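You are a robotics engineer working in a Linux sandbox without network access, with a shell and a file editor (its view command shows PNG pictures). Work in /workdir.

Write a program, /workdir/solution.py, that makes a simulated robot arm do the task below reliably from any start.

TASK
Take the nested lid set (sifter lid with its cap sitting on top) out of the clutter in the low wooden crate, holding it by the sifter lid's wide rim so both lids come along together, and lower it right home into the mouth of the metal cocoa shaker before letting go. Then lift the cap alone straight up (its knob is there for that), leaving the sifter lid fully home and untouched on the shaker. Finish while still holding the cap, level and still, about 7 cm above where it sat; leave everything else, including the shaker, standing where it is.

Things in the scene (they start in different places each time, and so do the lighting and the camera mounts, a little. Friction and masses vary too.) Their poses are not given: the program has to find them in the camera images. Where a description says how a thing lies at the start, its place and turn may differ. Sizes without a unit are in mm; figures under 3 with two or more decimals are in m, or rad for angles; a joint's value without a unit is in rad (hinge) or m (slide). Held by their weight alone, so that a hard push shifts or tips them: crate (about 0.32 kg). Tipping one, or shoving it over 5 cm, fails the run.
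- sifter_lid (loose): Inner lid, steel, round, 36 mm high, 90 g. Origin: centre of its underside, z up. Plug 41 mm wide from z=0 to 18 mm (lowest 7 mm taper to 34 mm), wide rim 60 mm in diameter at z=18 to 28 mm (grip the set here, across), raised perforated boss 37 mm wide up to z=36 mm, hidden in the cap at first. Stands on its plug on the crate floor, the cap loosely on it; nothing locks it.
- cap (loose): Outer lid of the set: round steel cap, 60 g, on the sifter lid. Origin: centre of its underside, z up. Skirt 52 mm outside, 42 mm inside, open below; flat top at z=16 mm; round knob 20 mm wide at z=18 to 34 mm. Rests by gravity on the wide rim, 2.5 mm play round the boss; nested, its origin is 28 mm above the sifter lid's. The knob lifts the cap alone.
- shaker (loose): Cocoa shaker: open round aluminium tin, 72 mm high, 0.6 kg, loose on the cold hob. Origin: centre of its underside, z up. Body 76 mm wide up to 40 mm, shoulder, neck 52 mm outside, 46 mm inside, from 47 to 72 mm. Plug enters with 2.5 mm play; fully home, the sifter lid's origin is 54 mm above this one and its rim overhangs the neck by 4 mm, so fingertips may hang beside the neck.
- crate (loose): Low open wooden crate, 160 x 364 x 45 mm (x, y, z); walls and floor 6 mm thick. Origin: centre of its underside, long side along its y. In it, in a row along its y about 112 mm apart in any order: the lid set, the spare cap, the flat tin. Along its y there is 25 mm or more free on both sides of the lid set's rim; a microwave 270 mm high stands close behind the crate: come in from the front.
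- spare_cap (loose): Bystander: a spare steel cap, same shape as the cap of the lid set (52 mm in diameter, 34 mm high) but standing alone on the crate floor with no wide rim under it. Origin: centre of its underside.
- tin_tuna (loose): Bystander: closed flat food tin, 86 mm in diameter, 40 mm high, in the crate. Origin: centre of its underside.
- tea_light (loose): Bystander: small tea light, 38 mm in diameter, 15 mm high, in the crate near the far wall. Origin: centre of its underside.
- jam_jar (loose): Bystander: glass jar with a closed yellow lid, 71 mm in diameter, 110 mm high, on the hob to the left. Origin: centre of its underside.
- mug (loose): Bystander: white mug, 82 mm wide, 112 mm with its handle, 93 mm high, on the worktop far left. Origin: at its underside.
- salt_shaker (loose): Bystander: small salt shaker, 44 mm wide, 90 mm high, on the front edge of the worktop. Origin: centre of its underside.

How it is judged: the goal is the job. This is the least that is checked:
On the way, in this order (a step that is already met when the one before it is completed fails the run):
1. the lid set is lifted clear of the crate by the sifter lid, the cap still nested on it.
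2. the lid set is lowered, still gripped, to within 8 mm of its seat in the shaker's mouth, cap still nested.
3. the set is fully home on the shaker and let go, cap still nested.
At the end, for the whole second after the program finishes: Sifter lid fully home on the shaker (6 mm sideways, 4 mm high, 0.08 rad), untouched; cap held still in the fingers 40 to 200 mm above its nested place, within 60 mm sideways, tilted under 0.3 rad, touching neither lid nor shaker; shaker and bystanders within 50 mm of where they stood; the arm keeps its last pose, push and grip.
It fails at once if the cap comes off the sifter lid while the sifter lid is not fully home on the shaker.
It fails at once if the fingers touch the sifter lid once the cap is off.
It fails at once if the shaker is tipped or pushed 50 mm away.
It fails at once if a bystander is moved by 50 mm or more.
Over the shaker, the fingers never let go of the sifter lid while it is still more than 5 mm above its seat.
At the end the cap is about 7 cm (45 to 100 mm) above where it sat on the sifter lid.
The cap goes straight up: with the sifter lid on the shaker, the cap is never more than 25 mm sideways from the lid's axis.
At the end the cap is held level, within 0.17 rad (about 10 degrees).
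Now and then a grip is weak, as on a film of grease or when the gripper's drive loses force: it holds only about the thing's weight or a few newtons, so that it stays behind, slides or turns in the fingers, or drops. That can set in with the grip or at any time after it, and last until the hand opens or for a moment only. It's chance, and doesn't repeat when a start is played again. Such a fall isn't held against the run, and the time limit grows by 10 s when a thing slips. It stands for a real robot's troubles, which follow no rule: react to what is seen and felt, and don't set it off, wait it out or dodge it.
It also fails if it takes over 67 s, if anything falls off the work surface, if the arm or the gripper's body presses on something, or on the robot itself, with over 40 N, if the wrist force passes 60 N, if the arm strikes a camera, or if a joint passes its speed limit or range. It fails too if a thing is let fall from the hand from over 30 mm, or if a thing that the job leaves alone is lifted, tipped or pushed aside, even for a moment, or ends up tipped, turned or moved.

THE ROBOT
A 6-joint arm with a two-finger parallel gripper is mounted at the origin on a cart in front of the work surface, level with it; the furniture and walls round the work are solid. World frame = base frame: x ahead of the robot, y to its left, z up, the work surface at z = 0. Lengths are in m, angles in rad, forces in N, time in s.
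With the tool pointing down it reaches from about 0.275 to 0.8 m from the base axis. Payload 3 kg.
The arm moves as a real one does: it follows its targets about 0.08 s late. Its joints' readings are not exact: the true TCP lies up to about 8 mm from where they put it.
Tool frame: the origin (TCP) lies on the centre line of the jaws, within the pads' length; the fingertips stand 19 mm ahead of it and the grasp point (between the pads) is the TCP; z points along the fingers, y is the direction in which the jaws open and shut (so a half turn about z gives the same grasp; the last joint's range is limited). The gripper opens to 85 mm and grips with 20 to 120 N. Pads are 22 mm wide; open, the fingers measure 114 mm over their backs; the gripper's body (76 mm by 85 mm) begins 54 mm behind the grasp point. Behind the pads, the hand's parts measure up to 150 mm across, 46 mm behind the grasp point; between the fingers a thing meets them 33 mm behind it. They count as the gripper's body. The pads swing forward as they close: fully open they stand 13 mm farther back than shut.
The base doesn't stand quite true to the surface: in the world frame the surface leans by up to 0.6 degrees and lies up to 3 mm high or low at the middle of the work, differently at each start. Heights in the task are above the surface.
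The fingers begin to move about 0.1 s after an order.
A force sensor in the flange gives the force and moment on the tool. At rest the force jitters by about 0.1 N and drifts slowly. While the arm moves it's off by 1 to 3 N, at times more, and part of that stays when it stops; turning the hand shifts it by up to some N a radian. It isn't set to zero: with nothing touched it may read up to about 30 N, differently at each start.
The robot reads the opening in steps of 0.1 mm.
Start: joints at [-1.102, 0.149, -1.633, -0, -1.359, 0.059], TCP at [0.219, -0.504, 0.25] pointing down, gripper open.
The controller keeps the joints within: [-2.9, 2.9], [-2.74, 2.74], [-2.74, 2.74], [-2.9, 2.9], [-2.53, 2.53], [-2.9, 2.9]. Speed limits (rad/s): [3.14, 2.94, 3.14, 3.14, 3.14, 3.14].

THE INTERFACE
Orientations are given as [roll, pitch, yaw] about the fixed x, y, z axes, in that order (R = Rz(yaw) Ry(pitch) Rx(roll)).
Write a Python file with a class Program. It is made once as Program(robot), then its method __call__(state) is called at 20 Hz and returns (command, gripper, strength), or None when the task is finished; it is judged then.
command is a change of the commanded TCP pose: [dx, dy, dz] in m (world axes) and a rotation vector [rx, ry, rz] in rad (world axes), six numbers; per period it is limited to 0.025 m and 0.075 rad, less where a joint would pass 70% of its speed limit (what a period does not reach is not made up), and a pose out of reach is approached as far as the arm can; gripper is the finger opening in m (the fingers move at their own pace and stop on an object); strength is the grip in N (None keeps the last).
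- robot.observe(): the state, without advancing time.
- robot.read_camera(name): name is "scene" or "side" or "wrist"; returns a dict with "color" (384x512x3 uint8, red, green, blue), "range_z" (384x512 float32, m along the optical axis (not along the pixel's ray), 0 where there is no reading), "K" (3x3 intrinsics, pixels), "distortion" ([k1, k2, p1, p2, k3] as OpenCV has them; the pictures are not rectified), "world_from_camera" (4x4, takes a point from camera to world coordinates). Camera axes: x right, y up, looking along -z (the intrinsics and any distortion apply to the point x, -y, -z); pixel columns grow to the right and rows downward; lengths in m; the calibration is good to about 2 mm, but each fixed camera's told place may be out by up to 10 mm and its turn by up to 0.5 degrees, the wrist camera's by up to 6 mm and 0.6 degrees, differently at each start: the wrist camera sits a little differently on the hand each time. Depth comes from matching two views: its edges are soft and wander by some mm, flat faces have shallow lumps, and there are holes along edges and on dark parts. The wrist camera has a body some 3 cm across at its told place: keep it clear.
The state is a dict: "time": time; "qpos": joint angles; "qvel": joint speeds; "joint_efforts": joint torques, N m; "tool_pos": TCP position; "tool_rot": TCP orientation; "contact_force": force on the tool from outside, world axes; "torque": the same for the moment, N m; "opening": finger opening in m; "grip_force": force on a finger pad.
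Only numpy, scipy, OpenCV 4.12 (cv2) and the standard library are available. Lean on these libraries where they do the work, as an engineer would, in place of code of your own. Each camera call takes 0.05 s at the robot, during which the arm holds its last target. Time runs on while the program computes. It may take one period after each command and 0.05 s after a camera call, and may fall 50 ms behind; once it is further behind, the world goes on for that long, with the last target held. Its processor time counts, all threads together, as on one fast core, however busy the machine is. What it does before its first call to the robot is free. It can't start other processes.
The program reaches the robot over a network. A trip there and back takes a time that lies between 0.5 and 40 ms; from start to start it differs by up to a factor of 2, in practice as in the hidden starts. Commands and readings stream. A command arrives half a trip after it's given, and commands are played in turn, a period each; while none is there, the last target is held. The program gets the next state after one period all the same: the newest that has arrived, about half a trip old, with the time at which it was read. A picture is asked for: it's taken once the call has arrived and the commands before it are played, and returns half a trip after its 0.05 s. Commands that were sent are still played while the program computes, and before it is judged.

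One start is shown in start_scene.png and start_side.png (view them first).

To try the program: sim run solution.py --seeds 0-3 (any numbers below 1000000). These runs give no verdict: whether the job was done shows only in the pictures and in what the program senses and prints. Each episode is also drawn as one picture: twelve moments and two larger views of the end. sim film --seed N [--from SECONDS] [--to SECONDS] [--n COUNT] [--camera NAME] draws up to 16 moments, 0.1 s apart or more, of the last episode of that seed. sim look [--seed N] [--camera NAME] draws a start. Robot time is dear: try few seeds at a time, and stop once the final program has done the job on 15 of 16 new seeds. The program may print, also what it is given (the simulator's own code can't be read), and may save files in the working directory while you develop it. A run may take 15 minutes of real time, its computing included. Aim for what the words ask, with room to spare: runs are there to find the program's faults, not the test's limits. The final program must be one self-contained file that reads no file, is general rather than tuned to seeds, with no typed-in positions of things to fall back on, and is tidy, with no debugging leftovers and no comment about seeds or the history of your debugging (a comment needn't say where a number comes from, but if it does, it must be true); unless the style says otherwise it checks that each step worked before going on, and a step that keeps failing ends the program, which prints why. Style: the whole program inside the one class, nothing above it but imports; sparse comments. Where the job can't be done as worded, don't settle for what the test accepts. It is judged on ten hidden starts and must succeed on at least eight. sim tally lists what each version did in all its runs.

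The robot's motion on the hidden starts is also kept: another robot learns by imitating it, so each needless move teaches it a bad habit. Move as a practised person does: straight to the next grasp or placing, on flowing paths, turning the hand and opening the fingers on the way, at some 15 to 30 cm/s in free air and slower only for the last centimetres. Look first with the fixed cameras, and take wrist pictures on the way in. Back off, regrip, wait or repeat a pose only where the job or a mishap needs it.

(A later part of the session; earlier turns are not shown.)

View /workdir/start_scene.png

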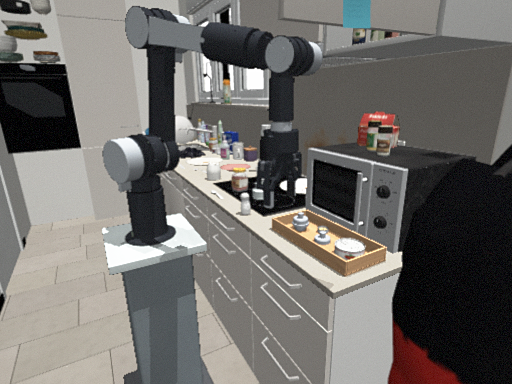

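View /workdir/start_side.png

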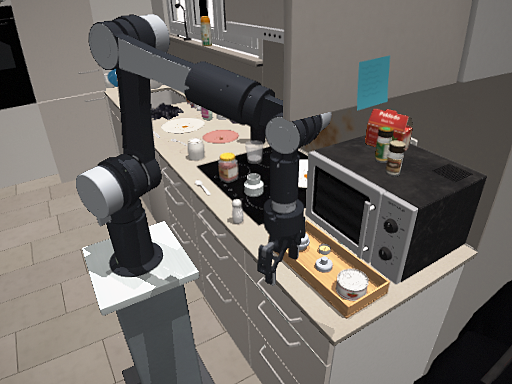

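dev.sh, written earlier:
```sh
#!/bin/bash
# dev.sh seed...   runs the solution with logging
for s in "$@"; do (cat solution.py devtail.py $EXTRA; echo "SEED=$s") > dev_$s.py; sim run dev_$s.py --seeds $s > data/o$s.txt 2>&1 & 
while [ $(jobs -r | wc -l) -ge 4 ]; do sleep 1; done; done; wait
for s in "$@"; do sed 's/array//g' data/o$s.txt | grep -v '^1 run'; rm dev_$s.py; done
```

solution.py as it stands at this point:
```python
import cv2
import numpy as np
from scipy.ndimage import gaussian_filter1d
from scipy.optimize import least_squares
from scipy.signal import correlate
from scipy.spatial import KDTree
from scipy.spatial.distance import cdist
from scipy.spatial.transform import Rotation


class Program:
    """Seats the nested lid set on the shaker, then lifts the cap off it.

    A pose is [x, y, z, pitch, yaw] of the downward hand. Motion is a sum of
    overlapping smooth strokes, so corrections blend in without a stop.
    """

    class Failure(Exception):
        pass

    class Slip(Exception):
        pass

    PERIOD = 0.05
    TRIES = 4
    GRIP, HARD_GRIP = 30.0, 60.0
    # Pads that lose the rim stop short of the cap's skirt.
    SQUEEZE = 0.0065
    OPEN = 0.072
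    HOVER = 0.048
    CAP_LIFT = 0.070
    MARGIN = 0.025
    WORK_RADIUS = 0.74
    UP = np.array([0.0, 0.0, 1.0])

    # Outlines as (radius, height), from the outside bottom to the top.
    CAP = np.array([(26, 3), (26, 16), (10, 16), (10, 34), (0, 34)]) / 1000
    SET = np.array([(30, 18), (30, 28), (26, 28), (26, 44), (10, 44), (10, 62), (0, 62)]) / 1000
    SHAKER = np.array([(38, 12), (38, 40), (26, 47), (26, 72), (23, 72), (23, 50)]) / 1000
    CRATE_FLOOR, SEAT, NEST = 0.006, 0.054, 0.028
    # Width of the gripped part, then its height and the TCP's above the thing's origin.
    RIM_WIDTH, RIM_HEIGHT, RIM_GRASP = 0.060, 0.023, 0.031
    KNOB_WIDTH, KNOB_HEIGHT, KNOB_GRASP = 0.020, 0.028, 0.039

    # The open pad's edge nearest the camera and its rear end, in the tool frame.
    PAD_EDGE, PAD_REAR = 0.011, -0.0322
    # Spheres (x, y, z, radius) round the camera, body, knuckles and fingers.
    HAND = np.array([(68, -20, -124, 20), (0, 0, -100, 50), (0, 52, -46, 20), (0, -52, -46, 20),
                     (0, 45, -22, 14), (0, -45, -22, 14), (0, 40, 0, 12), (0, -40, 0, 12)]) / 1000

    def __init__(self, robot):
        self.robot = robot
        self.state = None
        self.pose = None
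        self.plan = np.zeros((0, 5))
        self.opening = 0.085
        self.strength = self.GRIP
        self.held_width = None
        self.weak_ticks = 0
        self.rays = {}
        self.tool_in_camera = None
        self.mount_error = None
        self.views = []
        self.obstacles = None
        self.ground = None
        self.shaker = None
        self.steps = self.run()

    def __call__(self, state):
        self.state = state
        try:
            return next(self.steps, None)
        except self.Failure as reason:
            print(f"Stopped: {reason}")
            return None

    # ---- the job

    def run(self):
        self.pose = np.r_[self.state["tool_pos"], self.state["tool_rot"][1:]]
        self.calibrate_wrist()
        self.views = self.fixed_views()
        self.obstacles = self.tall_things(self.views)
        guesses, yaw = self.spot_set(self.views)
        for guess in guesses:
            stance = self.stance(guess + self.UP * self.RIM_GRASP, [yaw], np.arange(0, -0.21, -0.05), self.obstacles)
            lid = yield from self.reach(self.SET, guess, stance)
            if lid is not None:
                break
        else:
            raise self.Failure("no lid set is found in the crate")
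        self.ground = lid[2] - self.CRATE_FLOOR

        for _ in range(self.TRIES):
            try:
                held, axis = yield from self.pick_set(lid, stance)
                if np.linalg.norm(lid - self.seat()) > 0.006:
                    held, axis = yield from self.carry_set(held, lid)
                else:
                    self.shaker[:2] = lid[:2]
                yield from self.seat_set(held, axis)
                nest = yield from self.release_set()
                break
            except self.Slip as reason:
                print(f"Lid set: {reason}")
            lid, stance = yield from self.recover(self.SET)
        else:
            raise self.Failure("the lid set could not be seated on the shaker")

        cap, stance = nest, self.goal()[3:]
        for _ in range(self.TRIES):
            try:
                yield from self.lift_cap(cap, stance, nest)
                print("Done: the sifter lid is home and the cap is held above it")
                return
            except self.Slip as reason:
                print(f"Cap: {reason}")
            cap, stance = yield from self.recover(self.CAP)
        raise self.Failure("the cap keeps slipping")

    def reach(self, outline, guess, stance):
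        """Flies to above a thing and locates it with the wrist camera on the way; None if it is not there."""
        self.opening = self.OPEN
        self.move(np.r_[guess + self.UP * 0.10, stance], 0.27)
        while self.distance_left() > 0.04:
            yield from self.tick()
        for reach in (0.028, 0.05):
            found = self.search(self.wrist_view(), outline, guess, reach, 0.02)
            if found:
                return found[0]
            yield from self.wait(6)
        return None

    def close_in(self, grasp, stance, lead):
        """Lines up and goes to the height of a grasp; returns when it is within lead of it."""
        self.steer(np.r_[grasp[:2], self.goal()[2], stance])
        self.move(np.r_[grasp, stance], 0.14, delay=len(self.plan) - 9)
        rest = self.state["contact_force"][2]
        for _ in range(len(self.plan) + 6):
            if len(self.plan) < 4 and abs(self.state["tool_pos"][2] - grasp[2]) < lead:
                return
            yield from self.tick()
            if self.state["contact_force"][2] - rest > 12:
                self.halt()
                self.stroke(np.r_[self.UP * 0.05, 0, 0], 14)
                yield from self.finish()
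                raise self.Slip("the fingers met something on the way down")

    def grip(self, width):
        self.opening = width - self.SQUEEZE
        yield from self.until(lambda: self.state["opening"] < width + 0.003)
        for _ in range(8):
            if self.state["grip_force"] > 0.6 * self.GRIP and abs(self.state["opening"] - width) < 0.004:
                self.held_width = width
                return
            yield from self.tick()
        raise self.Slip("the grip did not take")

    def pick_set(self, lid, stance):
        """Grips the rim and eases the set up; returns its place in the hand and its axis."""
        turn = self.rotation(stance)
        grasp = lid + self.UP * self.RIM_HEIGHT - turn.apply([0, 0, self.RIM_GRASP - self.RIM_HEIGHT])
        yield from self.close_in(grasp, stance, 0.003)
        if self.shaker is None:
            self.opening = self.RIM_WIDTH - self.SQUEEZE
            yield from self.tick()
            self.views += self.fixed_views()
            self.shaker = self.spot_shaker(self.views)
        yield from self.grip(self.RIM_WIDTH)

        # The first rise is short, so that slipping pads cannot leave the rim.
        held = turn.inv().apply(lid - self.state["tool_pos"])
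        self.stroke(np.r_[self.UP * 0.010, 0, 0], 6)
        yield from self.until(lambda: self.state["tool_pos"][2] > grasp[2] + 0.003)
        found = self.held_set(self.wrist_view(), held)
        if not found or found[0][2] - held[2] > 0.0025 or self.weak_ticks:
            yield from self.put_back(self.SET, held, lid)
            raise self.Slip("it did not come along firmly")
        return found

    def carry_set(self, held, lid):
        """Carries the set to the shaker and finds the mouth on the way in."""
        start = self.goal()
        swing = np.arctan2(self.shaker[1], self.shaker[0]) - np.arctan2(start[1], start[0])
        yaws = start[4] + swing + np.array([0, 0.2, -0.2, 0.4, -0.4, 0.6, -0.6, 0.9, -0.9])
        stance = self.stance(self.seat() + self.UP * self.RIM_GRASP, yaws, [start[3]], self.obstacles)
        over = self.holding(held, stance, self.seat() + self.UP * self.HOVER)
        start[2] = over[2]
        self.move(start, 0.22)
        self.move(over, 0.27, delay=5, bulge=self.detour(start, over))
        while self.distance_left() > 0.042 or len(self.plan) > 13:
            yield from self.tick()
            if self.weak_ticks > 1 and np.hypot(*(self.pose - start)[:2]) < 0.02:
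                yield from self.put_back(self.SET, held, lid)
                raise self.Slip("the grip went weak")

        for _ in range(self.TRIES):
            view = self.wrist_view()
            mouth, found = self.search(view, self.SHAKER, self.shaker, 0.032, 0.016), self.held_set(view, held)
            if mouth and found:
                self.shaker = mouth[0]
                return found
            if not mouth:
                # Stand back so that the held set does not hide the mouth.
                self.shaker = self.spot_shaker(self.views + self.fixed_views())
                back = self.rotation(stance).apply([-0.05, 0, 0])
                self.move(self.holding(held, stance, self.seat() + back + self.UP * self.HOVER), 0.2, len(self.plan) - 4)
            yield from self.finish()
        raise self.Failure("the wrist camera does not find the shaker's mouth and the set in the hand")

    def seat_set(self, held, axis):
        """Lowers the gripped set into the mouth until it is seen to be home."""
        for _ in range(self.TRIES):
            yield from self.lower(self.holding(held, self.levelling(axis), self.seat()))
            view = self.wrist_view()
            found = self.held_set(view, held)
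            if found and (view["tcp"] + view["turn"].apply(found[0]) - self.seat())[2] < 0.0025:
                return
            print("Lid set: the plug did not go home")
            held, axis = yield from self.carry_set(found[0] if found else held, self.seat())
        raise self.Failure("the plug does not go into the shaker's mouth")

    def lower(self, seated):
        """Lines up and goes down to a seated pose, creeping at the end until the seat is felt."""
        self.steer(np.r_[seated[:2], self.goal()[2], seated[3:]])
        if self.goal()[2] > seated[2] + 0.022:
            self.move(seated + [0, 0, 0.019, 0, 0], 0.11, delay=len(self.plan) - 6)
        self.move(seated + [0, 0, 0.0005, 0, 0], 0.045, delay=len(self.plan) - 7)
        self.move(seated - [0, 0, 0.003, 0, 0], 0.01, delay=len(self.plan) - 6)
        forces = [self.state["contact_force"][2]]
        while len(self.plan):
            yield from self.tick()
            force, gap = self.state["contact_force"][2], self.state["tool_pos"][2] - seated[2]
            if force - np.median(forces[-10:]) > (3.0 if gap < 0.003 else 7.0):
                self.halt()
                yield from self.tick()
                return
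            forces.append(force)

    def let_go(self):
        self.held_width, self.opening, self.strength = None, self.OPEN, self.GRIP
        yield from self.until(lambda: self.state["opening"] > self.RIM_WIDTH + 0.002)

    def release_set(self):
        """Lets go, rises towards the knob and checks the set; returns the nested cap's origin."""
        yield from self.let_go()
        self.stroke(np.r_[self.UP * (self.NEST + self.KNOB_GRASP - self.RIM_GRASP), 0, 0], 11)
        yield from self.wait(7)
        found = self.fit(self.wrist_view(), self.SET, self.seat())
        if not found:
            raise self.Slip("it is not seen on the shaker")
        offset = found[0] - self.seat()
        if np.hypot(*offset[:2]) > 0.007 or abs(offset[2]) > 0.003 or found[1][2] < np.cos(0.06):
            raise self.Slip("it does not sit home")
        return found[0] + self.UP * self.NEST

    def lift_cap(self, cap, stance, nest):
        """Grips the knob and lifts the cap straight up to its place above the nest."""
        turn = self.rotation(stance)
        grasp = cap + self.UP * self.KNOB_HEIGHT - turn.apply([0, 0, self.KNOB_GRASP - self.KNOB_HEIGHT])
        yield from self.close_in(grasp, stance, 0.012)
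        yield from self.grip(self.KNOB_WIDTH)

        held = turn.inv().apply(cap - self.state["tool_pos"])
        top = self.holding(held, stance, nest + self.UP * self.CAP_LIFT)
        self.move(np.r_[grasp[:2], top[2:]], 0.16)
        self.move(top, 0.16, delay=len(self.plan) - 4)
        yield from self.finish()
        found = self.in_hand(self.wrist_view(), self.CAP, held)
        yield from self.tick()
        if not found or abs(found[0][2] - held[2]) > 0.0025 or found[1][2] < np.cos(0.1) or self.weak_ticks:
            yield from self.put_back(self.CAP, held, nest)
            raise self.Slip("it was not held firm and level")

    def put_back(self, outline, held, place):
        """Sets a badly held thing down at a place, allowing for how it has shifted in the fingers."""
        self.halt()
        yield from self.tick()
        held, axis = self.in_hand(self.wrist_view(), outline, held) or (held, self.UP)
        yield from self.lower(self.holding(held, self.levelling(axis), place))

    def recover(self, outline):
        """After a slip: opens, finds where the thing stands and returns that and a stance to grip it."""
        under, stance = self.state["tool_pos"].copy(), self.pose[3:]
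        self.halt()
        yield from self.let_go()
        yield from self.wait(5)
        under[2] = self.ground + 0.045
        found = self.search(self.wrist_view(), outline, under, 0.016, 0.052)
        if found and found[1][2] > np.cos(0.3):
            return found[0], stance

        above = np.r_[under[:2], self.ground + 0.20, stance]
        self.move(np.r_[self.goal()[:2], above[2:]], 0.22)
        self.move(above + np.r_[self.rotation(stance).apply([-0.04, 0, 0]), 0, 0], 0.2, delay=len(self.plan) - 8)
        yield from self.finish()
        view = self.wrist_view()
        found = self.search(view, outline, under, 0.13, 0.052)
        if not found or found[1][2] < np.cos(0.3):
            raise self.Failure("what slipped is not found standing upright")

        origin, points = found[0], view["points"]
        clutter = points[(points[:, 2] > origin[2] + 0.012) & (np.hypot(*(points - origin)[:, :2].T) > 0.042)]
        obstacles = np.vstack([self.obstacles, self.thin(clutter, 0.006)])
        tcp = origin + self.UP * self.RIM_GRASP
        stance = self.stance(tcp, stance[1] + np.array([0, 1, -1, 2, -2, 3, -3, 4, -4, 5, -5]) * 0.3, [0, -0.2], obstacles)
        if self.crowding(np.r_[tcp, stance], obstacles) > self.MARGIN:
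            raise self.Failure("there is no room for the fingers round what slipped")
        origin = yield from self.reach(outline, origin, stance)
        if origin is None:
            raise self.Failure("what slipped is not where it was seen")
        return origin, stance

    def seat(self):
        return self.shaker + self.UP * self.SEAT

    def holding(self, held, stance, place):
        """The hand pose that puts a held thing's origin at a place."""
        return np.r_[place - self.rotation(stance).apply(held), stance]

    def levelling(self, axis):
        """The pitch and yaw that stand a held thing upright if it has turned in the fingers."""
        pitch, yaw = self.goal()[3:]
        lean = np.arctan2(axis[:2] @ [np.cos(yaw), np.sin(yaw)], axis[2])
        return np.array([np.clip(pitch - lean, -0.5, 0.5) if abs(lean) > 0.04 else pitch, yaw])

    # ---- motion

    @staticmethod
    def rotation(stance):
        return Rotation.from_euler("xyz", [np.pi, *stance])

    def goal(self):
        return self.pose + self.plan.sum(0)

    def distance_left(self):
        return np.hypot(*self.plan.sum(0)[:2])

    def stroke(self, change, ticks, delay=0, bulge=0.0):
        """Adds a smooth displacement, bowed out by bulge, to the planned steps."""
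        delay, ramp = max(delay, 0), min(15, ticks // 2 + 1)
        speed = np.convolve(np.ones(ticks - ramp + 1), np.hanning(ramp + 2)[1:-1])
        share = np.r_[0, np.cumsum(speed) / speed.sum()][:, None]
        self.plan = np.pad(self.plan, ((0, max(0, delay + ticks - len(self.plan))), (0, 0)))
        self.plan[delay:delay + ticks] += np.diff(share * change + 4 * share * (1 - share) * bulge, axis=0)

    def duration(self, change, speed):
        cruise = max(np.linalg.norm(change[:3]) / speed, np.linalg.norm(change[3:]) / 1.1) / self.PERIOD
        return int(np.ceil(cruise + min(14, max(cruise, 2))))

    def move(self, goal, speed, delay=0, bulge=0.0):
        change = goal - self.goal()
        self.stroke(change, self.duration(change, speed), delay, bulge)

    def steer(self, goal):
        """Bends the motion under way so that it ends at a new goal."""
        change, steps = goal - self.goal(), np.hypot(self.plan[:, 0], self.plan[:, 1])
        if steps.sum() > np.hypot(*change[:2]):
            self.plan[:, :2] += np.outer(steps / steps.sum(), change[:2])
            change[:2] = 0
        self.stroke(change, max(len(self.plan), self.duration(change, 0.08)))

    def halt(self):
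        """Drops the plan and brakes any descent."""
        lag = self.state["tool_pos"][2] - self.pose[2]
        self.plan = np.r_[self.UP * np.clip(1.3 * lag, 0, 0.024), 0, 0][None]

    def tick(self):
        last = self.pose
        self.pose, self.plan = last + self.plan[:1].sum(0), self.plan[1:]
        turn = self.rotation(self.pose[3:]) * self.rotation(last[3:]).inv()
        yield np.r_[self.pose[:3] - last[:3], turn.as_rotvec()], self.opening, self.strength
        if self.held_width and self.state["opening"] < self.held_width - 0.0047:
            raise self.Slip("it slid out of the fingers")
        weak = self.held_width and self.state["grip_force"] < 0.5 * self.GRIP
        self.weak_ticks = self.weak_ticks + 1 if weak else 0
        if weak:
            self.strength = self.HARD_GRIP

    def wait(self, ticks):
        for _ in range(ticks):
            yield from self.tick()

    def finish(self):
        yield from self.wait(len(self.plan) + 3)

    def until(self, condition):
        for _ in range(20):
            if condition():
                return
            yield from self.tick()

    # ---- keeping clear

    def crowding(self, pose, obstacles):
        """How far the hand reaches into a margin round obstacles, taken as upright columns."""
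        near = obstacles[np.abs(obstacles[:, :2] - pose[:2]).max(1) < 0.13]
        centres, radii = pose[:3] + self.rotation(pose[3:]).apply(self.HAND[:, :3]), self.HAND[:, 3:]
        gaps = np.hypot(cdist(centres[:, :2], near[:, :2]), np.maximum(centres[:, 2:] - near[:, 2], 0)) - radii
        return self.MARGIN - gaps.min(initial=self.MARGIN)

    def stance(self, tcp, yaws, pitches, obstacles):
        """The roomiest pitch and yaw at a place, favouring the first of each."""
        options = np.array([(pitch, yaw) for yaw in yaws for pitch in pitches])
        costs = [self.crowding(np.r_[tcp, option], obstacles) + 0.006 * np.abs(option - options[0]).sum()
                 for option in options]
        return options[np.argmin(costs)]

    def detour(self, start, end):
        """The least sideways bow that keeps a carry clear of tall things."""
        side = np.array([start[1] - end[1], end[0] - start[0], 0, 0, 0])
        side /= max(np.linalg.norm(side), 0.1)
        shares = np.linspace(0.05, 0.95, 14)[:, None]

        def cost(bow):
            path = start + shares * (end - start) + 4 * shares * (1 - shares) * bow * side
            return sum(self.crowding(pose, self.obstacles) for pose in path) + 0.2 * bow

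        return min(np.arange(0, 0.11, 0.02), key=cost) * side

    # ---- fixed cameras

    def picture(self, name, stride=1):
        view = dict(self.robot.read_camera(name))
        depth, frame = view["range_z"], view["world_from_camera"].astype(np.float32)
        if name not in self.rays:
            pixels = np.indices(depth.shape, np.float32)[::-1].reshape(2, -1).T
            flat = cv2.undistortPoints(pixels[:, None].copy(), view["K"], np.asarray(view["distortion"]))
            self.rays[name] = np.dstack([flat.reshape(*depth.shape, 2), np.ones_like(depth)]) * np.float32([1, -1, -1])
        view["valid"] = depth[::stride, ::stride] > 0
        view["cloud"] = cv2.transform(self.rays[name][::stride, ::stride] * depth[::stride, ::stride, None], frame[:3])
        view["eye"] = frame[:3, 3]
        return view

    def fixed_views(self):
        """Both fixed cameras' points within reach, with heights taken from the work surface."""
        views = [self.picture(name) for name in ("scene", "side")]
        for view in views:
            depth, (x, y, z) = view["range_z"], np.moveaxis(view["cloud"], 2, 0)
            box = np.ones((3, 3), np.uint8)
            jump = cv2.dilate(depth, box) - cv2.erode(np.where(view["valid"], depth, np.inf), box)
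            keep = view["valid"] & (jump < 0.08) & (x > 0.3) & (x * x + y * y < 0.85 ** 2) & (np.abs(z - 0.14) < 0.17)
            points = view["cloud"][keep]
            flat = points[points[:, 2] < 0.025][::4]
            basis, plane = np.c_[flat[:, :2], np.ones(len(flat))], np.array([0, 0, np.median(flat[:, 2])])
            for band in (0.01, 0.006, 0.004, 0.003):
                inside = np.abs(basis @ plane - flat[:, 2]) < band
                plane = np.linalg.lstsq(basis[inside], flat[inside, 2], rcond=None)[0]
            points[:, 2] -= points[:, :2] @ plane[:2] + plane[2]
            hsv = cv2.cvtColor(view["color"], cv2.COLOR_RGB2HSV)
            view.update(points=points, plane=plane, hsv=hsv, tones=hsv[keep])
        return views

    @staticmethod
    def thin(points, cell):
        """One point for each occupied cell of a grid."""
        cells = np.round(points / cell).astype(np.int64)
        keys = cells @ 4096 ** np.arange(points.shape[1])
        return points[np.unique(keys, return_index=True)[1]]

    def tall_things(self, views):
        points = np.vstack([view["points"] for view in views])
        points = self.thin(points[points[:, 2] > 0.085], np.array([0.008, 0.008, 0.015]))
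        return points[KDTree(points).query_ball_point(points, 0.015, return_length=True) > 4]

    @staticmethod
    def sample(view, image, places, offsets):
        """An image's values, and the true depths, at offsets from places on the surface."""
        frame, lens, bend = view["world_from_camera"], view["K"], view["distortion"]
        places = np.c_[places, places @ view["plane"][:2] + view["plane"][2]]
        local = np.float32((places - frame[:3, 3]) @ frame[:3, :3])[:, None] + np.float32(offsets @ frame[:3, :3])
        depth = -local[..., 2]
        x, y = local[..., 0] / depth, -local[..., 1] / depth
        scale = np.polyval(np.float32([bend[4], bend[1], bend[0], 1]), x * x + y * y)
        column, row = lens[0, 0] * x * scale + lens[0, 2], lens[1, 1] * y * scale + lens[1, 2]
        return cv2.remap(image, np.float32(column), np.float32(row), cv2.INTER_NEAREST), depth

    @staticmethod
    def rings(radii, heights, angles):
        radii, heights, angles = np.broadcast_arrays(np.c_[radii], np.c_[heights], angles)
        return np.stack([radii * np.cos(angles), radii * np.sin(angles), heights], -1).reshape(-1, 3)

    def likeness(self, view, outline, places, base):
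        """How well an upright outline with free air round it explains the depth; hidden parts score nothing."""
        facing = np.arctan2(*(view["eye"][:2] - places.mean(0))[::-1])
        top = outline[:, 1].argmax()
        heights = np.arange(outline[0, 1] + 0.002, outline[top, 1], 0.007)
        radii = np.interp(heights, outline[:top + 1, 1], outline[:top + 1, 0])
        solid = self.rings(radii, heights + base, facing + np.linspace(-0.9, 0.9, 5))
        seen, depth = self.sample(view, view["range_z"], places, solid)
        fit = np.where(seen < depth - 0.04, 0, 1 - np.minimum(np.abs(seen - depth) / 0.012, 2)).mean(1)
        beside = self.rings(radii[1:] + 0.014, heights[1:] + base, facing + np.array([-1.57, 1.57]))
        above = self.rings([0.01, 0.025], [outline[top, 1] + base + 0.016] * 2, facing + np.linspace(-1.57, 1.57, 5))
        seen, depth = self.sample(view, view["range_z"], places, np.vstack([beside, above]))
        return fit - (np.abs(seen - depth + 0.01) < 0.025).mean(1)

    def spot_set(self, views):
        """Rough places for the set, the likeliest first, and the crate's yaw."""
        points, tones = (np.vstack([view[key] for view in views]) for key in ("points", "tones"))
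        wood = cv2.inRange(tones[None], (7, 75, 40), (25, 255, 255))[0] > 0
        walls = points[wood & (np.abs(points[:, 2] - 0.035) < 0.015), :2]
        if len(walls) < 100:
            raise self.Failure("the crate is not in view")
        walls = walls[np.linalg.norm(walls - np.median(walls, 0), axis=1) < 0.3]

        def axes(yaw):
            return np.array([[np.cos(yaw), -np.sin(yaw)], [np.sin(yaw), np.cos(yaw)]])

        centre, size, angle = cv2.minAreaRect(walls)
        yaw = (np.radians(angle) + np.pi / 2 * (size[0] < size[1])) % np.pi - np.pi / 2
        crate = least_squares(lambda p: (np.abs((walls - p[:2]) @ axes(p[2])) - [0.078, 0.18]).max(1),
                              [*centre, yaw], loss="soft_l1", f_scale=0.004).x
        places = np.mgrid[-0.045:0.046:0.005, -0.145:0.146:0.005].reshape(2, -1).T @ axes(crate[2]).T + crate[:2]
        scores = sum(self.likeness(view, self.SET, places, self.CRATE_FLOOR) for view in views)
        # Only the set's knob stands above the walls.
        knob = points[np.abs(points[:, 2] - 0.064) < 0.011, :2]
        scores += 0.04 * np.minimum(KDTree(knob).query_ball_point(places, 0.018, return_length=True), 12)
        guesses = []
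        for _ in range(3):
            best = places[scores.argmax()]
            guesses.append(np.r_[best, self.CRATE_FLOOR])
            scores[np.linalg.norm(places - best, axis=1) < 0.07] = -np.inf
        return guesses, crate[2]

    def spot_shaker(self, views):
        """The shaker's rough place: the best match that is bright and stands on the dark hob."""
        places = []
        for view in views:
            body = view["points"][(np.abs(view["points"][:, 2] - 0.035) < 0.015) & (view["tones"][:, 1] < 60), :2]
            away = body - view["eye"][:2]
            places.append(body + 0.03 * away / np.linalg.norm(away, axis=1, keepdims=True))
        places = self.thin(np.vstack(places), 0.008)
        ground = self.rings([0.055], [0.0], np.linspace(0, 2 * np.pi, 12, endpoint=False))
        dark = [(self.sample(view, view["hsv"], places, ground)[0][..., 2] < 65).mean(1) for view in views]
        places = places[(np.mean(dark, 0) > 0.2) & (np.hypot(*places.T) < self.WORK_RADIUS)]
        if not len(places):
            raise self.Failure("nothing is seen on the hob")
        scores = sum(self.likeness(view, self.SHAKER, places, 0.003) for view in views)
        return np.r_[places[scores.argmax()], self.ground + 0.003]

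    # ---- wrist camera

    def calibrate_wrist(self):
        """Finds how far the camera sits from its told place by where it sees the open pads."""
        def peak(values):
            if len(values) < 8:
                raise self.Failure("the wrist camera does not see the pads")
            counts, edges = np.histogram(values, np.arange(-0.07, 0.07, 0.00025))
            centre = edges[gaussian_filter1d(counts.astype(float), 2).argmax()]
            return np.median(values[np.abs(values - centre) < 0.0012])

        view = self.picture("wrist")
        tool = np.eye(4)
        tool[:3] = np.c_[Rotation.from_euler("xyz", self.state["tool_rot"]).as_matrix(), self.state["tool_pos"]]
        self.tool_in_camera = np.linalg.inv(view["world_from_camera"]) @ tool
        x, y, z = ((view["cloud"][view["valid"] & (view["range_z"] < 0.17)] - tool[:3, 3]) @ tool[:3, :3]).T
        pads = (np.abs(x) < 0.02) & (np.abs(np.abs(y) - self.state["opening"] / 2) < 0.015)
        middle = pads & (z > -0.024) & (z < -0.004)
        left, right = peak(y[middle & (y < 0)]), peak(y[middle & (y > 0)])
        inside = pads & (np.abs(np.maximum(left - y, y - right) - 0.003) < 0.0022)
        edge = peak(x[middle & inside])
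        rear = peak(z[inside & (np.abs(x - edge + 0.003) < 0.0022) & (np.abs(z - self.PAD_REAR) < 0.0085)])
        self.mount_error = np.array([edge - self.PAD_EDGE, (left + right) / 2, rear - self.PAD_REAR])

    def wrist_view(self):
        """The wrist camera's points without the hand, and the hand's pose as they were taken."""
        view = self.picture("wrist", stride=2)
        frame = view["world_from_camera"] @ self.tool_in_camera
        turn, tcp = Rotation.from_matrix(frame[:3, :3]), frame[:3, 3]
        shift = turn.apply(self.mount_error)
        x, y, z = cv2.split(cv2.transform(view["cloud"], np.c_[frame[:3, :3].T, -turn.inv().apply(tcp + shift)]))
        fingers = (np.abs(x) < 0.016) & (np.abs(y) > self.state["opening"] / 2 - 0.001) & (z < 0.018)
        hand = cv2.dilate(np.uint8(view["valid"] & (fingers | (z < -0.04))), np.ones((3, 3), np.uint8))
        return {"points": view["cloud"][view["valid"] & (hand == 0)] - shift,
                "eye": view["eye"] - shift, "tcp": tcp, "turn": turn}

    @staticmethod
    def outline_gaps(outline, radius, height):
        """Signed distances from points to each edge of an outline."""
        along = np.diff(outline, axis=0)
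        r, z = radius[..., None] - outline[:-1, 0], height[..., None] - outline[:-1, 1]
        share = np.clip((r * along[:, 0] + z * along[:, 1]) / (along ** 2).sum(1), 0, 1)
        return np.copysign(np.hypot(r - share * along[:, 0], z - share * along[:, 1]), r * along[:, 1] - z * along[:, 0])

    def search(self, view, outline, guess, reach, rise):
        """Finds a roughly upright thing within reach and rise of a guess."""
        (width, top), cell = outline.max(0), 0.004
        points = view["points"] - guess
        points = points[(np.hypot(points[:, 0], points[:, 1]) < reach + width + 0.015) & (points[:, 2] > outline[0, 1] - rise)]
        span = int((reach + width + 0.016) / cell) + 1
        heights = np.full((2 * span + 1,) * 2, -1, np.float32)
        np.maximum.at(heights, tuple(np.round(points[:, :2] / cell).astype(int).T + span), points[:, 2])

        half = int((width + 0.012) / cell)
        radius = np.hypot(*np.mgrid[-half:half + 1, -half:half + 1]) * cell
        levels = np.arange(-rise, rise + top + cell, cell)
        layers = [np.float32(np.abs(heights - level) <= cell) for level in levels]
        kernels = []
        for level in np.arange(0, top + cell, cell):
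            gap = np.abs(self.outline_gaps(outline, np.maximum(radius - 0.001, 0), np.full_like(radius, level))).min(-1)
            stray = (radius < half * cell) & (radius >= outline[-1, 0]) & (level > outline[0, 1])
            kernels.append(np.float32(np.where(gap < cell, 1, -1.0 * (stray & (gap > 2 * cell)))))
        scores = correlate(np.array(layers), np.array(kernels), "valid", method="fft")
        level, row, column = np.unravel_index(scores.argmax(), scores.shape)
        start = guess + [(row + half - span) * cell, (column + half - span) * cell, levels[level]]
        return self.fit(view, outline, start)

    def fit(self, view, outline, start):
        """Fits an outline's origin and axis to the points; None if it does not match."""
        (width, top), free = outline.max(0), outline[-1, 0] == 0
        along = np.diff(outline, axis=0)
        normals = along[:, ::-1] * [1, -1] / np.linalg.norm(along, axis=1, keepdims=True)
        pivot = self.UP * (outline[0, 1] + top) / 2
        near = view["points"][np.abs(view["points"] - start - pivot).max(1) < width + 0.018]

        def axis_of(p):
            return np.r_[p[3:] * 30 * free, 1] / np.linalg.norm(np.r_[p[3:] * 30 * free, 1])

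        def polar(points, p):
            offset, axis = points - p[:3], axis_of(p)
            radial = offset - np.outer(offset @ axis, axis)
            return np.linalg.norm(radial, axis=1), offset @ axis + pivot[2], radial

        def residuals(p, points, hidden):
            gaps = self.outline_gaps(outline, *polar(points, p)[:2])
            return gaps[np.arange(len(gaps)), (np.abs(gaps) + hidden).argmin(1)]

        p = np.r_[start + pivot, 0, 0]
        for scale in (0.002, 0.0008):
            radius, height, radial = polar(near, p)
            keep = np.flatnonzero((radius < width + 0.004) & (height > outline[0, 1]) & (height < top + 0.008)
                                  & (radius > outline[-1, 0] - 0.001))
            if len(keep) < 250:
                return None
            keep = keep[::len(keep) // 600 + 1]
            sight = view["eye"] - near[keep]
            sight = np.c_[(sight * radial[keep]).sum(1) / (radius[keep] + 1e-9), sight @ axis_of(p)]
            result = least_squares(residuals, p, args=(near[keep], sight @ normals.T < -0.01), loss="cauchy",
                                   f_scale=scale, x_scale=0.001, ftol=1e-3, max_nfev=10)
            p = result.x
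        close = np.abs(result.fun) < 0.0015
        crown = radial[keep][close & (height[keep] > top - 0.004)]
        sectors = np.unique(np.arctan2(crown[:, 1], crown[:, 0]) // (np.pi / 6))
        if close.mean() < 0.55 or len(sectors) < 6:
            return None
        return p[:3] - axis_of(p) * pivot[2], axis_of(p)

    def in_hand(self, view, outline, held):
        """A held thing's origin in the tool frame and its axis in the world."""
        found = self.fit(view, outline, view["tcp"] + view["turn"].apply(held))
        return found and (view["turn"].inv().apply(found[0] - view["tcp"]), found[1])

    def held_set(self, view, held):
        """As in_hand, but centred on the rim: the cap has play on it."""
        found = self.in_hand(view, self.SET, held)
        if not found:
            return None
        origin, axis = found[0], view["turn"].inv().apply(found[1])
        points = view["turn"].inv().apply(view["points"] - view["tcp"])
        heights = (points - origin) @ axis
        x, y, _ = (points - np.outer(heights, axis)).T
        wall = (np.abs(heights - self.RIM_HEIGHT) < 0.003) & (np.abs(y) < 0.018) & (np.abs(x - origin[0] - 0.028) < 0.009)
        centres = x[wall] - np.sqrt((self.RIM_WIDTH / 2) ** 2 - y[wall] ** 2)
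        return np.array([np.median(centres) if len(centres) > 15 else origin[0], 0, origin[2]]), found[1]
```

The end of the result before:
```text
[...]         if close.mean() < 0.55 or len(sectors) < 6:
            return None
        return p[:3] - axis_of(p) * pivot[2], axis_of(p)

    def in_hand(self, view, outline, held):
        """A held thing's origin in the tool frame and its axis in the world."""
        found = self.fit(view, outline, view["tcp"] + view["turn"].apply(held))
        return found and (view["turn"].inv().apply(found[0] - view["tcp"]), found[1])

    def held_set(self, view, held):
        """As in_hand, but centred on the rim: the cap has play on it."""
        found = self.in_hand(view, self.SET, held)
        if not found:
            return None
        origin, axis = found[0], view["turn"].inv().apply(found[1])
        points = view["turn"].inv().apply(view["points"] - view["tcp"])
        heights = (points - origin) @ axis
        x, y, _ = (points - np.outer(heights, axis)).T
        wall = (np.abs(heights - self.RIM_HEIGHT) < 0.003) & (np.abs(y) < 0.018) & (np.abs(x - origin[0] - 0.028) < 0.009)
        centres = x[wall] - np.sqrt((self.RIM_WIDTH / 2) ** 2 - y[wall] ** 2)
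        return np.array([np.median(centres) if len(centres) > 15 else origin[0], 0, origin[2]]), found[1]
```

```bash
cd /workdir; python3 - <<'E'
s=open('solution.py').read()
def rep(a,b):
    global s
    assert a in s,a
    s=s.replace(a,b)
rep('''                back = self.rotation(stance).apply([-0.05, 0, 0])
                self.move(self.holding(held, stance, self.seat() + back + self.UP * self.HOVER), 0.2, len(self.plan) - 4)
''','''                place = self.seat() + self.UP * self.HOVER + self.rotation(stance).apply([-0.05, 0, 0])
                self.move(self.holding(held, stance, place), 0.2, delay=len(self.plan) - 4)
''')
rep('''        stance = self.stance(tcp, stance[1] + np.array([0, 1, -1, 2, -2, 3, -3, 4, -4, 5, -5]) * 0.3, [0, -0.2], obstacles)
''','''        yaws = stance[1] + np.array(sorted(np.linspace(-1.5, 1.5, 11), key=abs))
        stance = self.stance(tcp, yaws, [0, -0.2], obstacles)
''')
rep('''        return np.copysign(np.hypot(r - share * along[:, 0], z - share * along[:, 1]), r * along[:, 1] - z * along[:, 0])
''','''        gaps = np.hypot(r - share * along[:, 0], z - share * along[:, 1])
        return np.copysign(gaps, r * along[:, 1] - z * along[:, 0])
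''')
rep('''        points = points[(np.hypot(points[:, 0], points[:, 1]) < reach + width + 0.015) & (points[:, 2] > outline[0, 1] - rise)]
''','''        points = points[(np.hypot(points[:, 0], points[:, 1]) < reach + width + 0.015)
                        & (points[:, 2] > outline[0, 1] - rise)]
''')
rep('''(np.abs(y) < 0.018) & (np.abs(x - origin[0] - 0.028) < 0.009)
''','''(np.abs(y) < 0.018)
        wall &= np.abs(x - origin[0] - 0.028) < 0.009
''')
rep('''        for reach in (0.028, 0.05):
            found = self.search(self.wrist_view(), outline, guess, reach, 0.02)''','''        for spread in (0.028, 0.05):
            found = self.search(self.wrist_view(), outline, guess, spread, 0.02)''')
rep("that is bright and stands","that is grey and stands")
rep('''Finds a roughly upright thing within reach and rise of a guess.''','''Slides an upright outline over the height map, within reach and rise of a guess, then fits it.''')
rep('''        (width, top), free = outline.max(0), outline[-1, 0] == 0
''','''        width, top = outline.max(0)
        # Tilt is fitted as the rise of the outer edge, and only for outlines with a closed top.
        lever = 1 / width if outline[-1, 0] == 0 else 0.0
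''')
rep("            return np.r_[p[3:] * 30 * free, 1] / np.linalg.norm(np.r_[p[3:] * 30 * free, 1])\n","            axis = np.r_[p[3:] * lever, 1]\n            return axis / np.linalg.norm(axis)\n")
rep('''    # Pads that lose the rim stop short of the cap's skirt.
    SQUEEZE = 0.0065
    OPEN = 0.072
''','''    SQUEEZE = 0.0065  # small enough that pads which lose the rim stop short of the cap's skirt
    OPEN = 0.072
''')
open('solution.py','w').write(s)
E
awk 'length>120' solution.py; sim run solution.py --seeds 1000-1007
```

```text
seed 1000: ran (11.06 s)
  peaks (forces smoothed over 0.04 s; joint_speed as a share of its limit): {'wrist_N': 18.95, 'joint_speed': 0.22}
  printed:
    Done: the sifter lid is home and the cap is held above it
seed 1001: ran (11.03 s)
  peaks (forces smoothed over 0.04 s; joint_speed as a share of its limit): {'wrist_N': 18.61, 'joint_speed': 0.25}
  printed:
    Done: the sifter lid is home and the cap is held above it
seed 1002: ran (10.43 s)
  peaks (forces smoothed over 0.04 s; joint_speed as a share of its limit): {'wrist_N': 19.47, 'joint_speed': 0.24}
  printed:
    Done: the sifter lid is home and the cap is held above it
seed 1003: ran (11.06 s)
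  peaks (forces smoothed over 0.04 s; joint_speed as a share of its limit): {'wrist_N': 19.43, 'joint_speed': 0.17}
  printed:
    Done: the sifter lid is home and the cap is held above it
seed 1004: ran (11.01 s)
  peaks (forces smoothed over 0.04 s; joint_speed as a share of its limit): {'wrist_N': 18.34, 'joint_speed': 0.21}
  printed:
    Done: the sifter lid is home and the cap is held above it
seed 1005: ran (10.06 s)
  peaks (forces smoothed over 0.04 s; joint_speed as a share of its limit): {'wrist_N': 19.04, 'joint_speed': 0.18}
  printed:
    Done: the sifter lid is home and the cap is held above it
seed 1006: ran (10.21 s)
  peaks (forces smoothed over 0.04 s; joint_speed as a share of its limit): {'wrist_N': 19.84, 'joint_speed': 0.17}
  printed:
    Done: the sifter lid is home and the cap is held above it
seed 1007: ran (10.11 s)
  peaks (forces smoothed over 0.04 s; joint_speed as a share of its limit): {'wrist_N': 20.06, 'joint_speed': 0.18}
  printed:
    Done: the sifter lid is home and the cap is held above it
seed 1000 drawn, picture: /workdir/pics/film_48_1000.png
seed 1001 drawn, picture: /workdir/pics/film_48_1001.png
seed 1002 drawn, picture: /workdir/pics/film_48_1002.png
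seed 1003 drawn, picture: /workdir/pics/film_48_1003.png
seed 1004 drawn, picture: /workdir/pics/film_48_1004.png
seed 1005 drawn, picture: /workdir/pics/film_48_1005.png
seed 1006 drawn, picture: /workdir/pics/film_48_1006.png
seed 1007 drawn, picture: /workdir/pics/film_48_1007.png
8 run
```

```bash
cd /workdir; sim run solution.py --seeds 1008-1015 | grep -v drawn; python3 -c "
import cv2,glob,numpy as np
t=[]
for s in range(1000,1016):
    im=cv2.imread(glob.glob('pics/film_*_%d.png'%s)[0])[675:]
    a=np.hstack([cv2.resize(im[130:430,170:520],(280,240)),cv2.resize(im[80:400,780:1100],(240,240),interpolation=cv2.INTER_AREA)]);a=(np.power(a/255.,.7)*255).astype(np.uint8);cv2.putText(a,str(s),(5,18),0,.6,(0,0,255),2);t.append(a)
cv2.imwrite('a.png',np.vstack([np.hstack(t[i:i+4]) for i in range(0,16,4)]))"
```

View /workdir/a.png

```text
seed 1008: ran (10.34 s)
  peaks (forces smoothed over 0.04 s; joint_speed as a share of its limit): {'wrist_N': 17.72, 'joint_speed': 0.17}
  printed:
    Done: the sifter lid is home and the cap is held above it
seed 1009: ran (10.34 s)
  peaks (forces smoothed over 0.04 s; joint_speed as a share of its limit): {'wrist_N': 17.47, 'joint_speed': 0.21}
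  printed:
    Done: the sifter lid is home and the cap is held above it
seed 1010: ran (14.58 s)
  peaks (forces smoothed over 0.04 s; joint_speed as a share of its limit): {'wrist_N': 19.08, 'joint_speed': 0.19}
  printed:
    Cap: it was not held firm and level
    Done: the sifter lid is home and the cap is held above it
seed 1011: ran (10.76 s)
  peaks (forces smoothed over 0.04 s; joint_speed as a share of its limit): {'wrist_N': 18.59, 'joint_speed': 0.22}
  printed:
    Done: the sifter lid is home and the cap is held above it
seed 1012: ran (10.41 s)
  peaks (forces smoothed over 0.04 s; joint_speed as a share of its limit): {'wrist_N': 18.89, 'joint_speed': 0.17}
  printed:
    Done: the sifter lid is home and the cap is held above it
seed 1013: ran (10.99 s)
  peaks (forces smoothed over 0.04 s; joint_speed as a share of its limit): {'wrist_N': 17.76, 'joint_speed': 0.19}
  printed:
    Done: the sifter lid is home and the cap is held above it
seed 1014: ran (10.38 s)
  peaks (forces smoothed over 0.04 s; joint_speed as a share of its limit): {'wrist_N': 17.26, 'joint_speed': 0.23}
  printed:
    Done: the sifter lid is home and the cap is held above it
seed 1015: ran (10.98 s)
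  peaks (forces smoothed over 0.04 s; joint_speed as a share of its limit): {'wrist_N': 18.31, 'joint_speed': 0.19}
  printed:
    Done: the sifter lid is home and the cap is held above it
8 run
```

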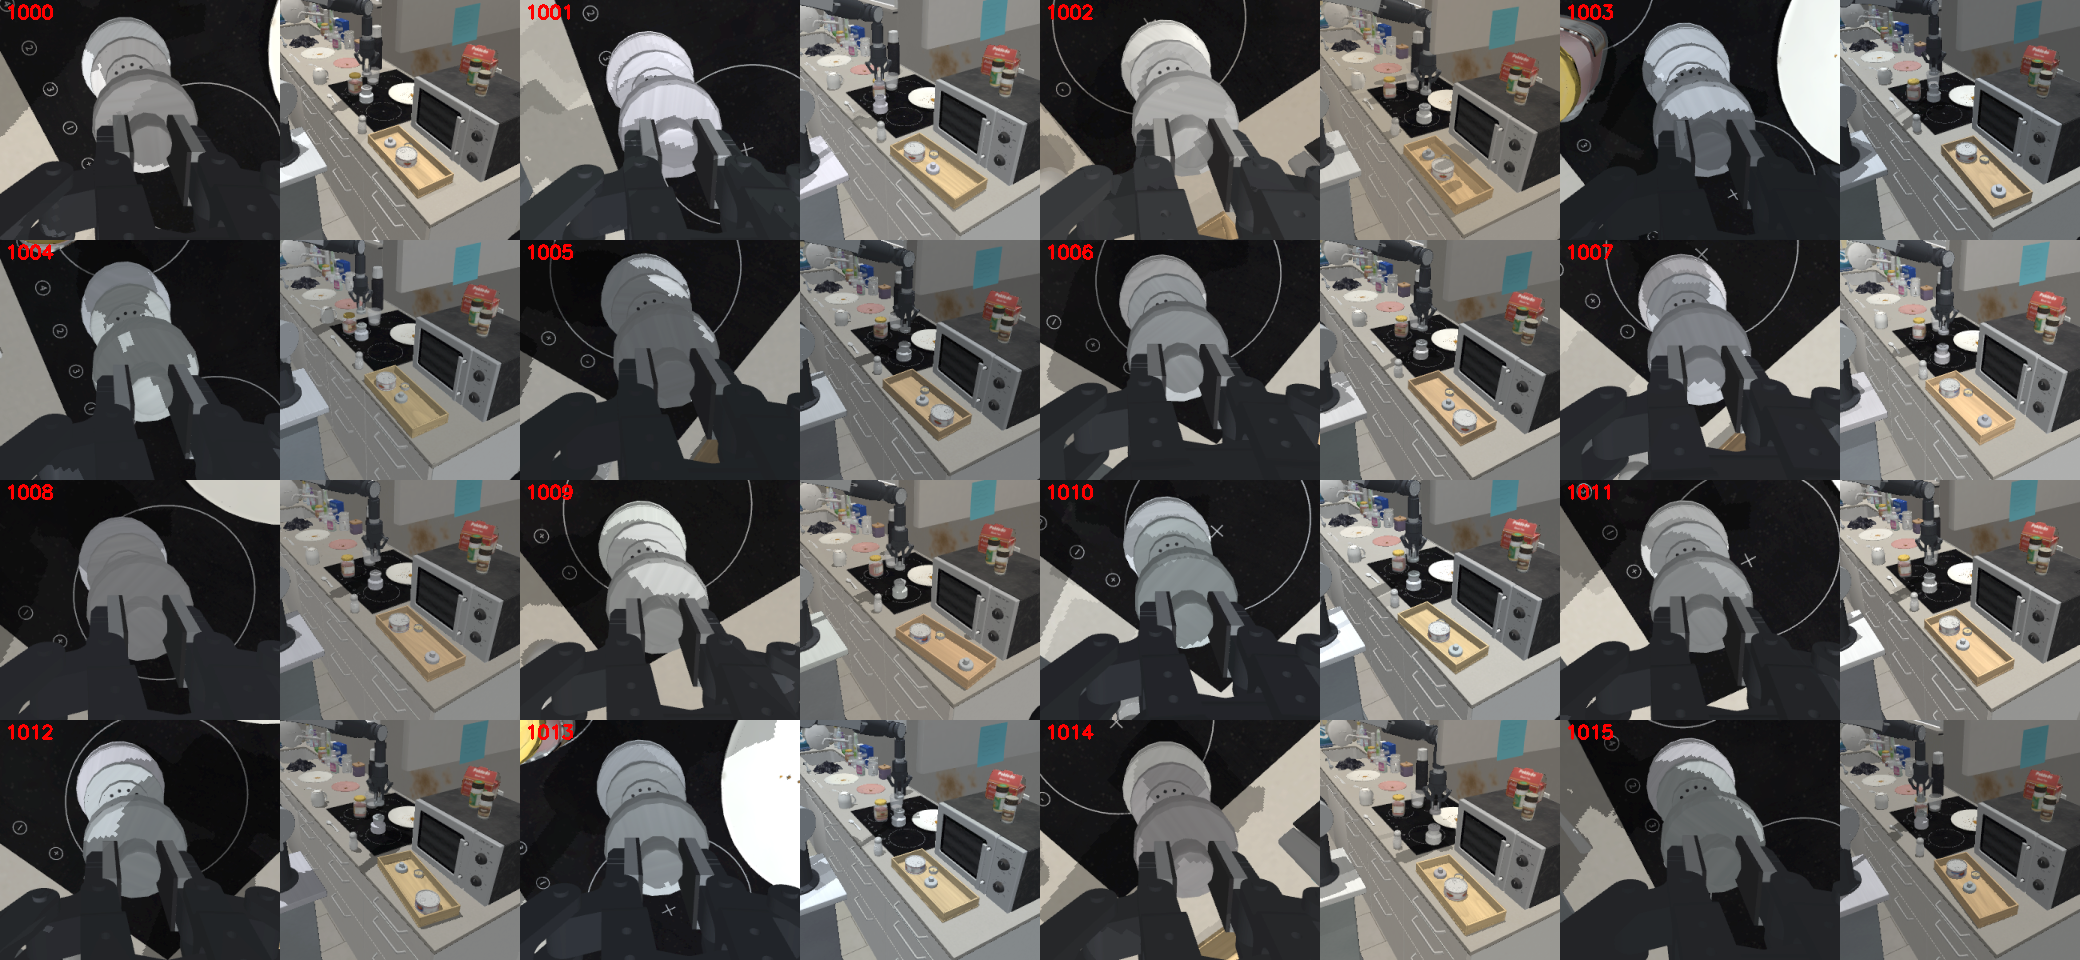

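```bash
cd /workdir; sim film --seed 1010 --from 7.9 --to 12.3 --n 12 --camera wrist; sim tally | tail -8; mkdir -p dev; mv probe*.py p2.tmpl coarse.py fine.py off*.py v*.py util.py pv.py tr.py ev.py inj.py devtail.py dev.sh a.png b.png data dev/; rm -rf __pycache__; ls
```

```text
picture: /workdir/pics/part_1_1010.png
version 20, dev_15.py: 1 runs, on seeds 15; peak wrist force 20 N, highest fall 51 mm, largest shift of a thing to be left alone 0 mm
version 21, dev_17.py: 1 runs, on seeds 17; peak wrist force 17 N, highest fall 64 mm, largest shift of a thing to be left alone 3 mm
version 22, dev_16.py: 1 runs, on seeds 16; peak wrist force 19 N, highest fall 17 mm, largest shift of a thing to be left alone 1 mm
version 23, dev_14.py: 1 runs, on seeds 14; peak wrist force 22 N, highest fall 13 mm, largest shift of a thing to be left alone 1 mm
version 24, dev_20.py: 1 runs, on seeds 20; peak wrist force 42 N, highest fall 1 mm, largest shift of a thing to be left alone 0 mm
version 25, dev_18.py: 1 runs, on seeds 18; peak wrist force 20 N, highest fall 1 mm, largest shift of a thing to be left alone 1 mm
version 26, dev_19.py: 1 runs, on seeds 19; peak wrist force 17 N, highest fall 0 mm, largest shift of a thing to be left alone 0 mm
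version 27, solution.py as it stands: 16 runs, on seeds 1000-1015; peak wrist force 20 N, highest fall 1 mm, largest shift of a thing to be left alone 2 mm
dev
pics
solution.py
start_scene.png
start_side.png
```

View /workdir/pics/part_1_1010.png

```bash
cd /workdir; sim tally | cut -c1-200
```

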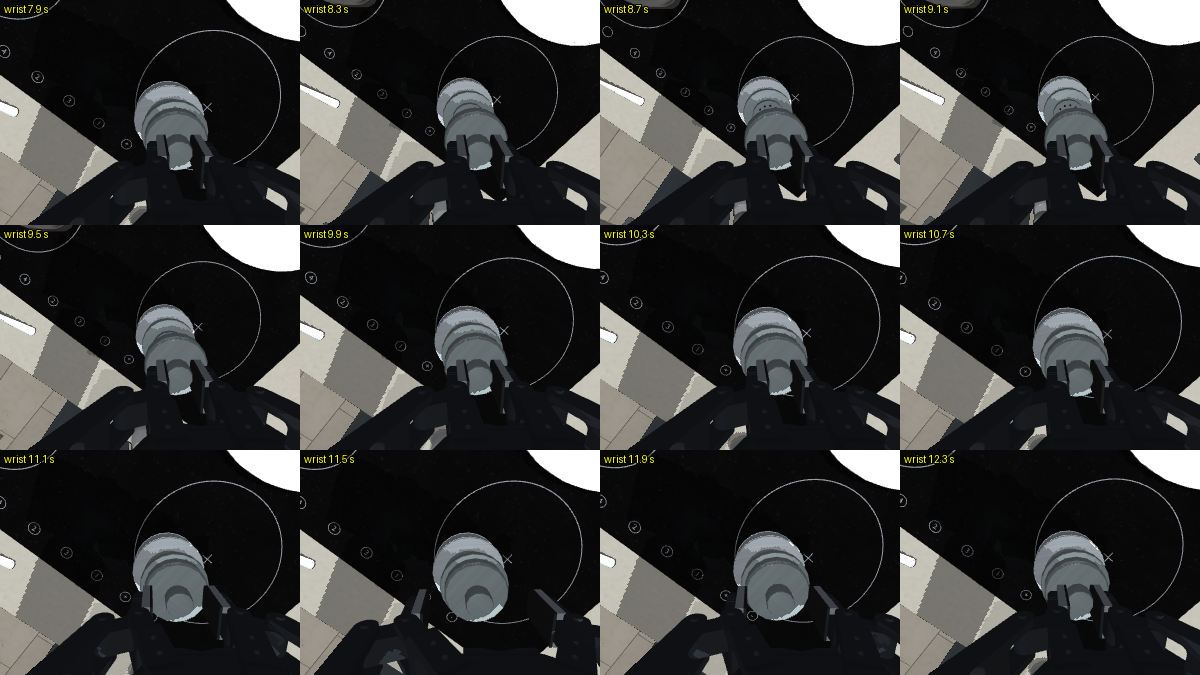

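```text
versions 1-15: 29 runs
version 16, dev_11.py: 1 runs, on seeds 11; peak wrist force 18 N, highest fall 1 mm, largest shift of a thing to be left alone 0 mm
version 17, dev_14.py: 1 runs, on seeds 14; peak wrist force 63 N, highest fall 12 mm, largest shift of a thing to be left alone 0 mm
version 18, dev_13.py: 1 runs, on seeds 13; peak wrist force 21 N, highest fall 77 mm, largest shift of a thing to be left alone 1 mm
version 19, dev_12.py: 1 runs, on seeds 12; peak wrist force 19 N, highest fall 26 mm, largest shift of a thing to be left alone 1 mm
version 20, dev_15.py: 1 runs, on seeds 15; peak wrist force 20 N, highest fall 51 mm, largest shift of a thing to be left alone 0 mm
version 21, dev_17.py: 1 runs, on seeds 17; peak wrist force 17 N, highest fall 64 mm, largest shift of a thing to be left alone 3 mm
version 22, dev_16.py: 1 runs, on seeds 16; peak wrist force 19 N, highest fall 17 mm, largest shift of a thing to be left alone 1 mm
version 23, dev_14.py: 1 runs, on seeds 14; peak wrist force 22 N, highest fall 13 mm, largest shift of a thing to be left alone 1 mm
version 24, dev_20.py: 1 runs, on seeds 20; peak wrist force 42 N, highest fall 1 mm, largest shift of a thing to be left alone 0 mm
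version 25, dev_18.py: 1 runs, on seeds 18; peak wrist force 20 N, highest fall 1 mm, largest shift of a thing to be left alone 1 mm
version 26, dev_19.py: 1 runs, on seeds 19; peak wrist force 17 N, highest fall 0 mm, largest shift of a thing to be left alone 0 mm
version 27, solution.py as it stands: 16 runs, on seeds 1000-1015; peak wrist force 20 N, highest fall 1 mm, largest shift of a thing to be left alone 2 mm
```

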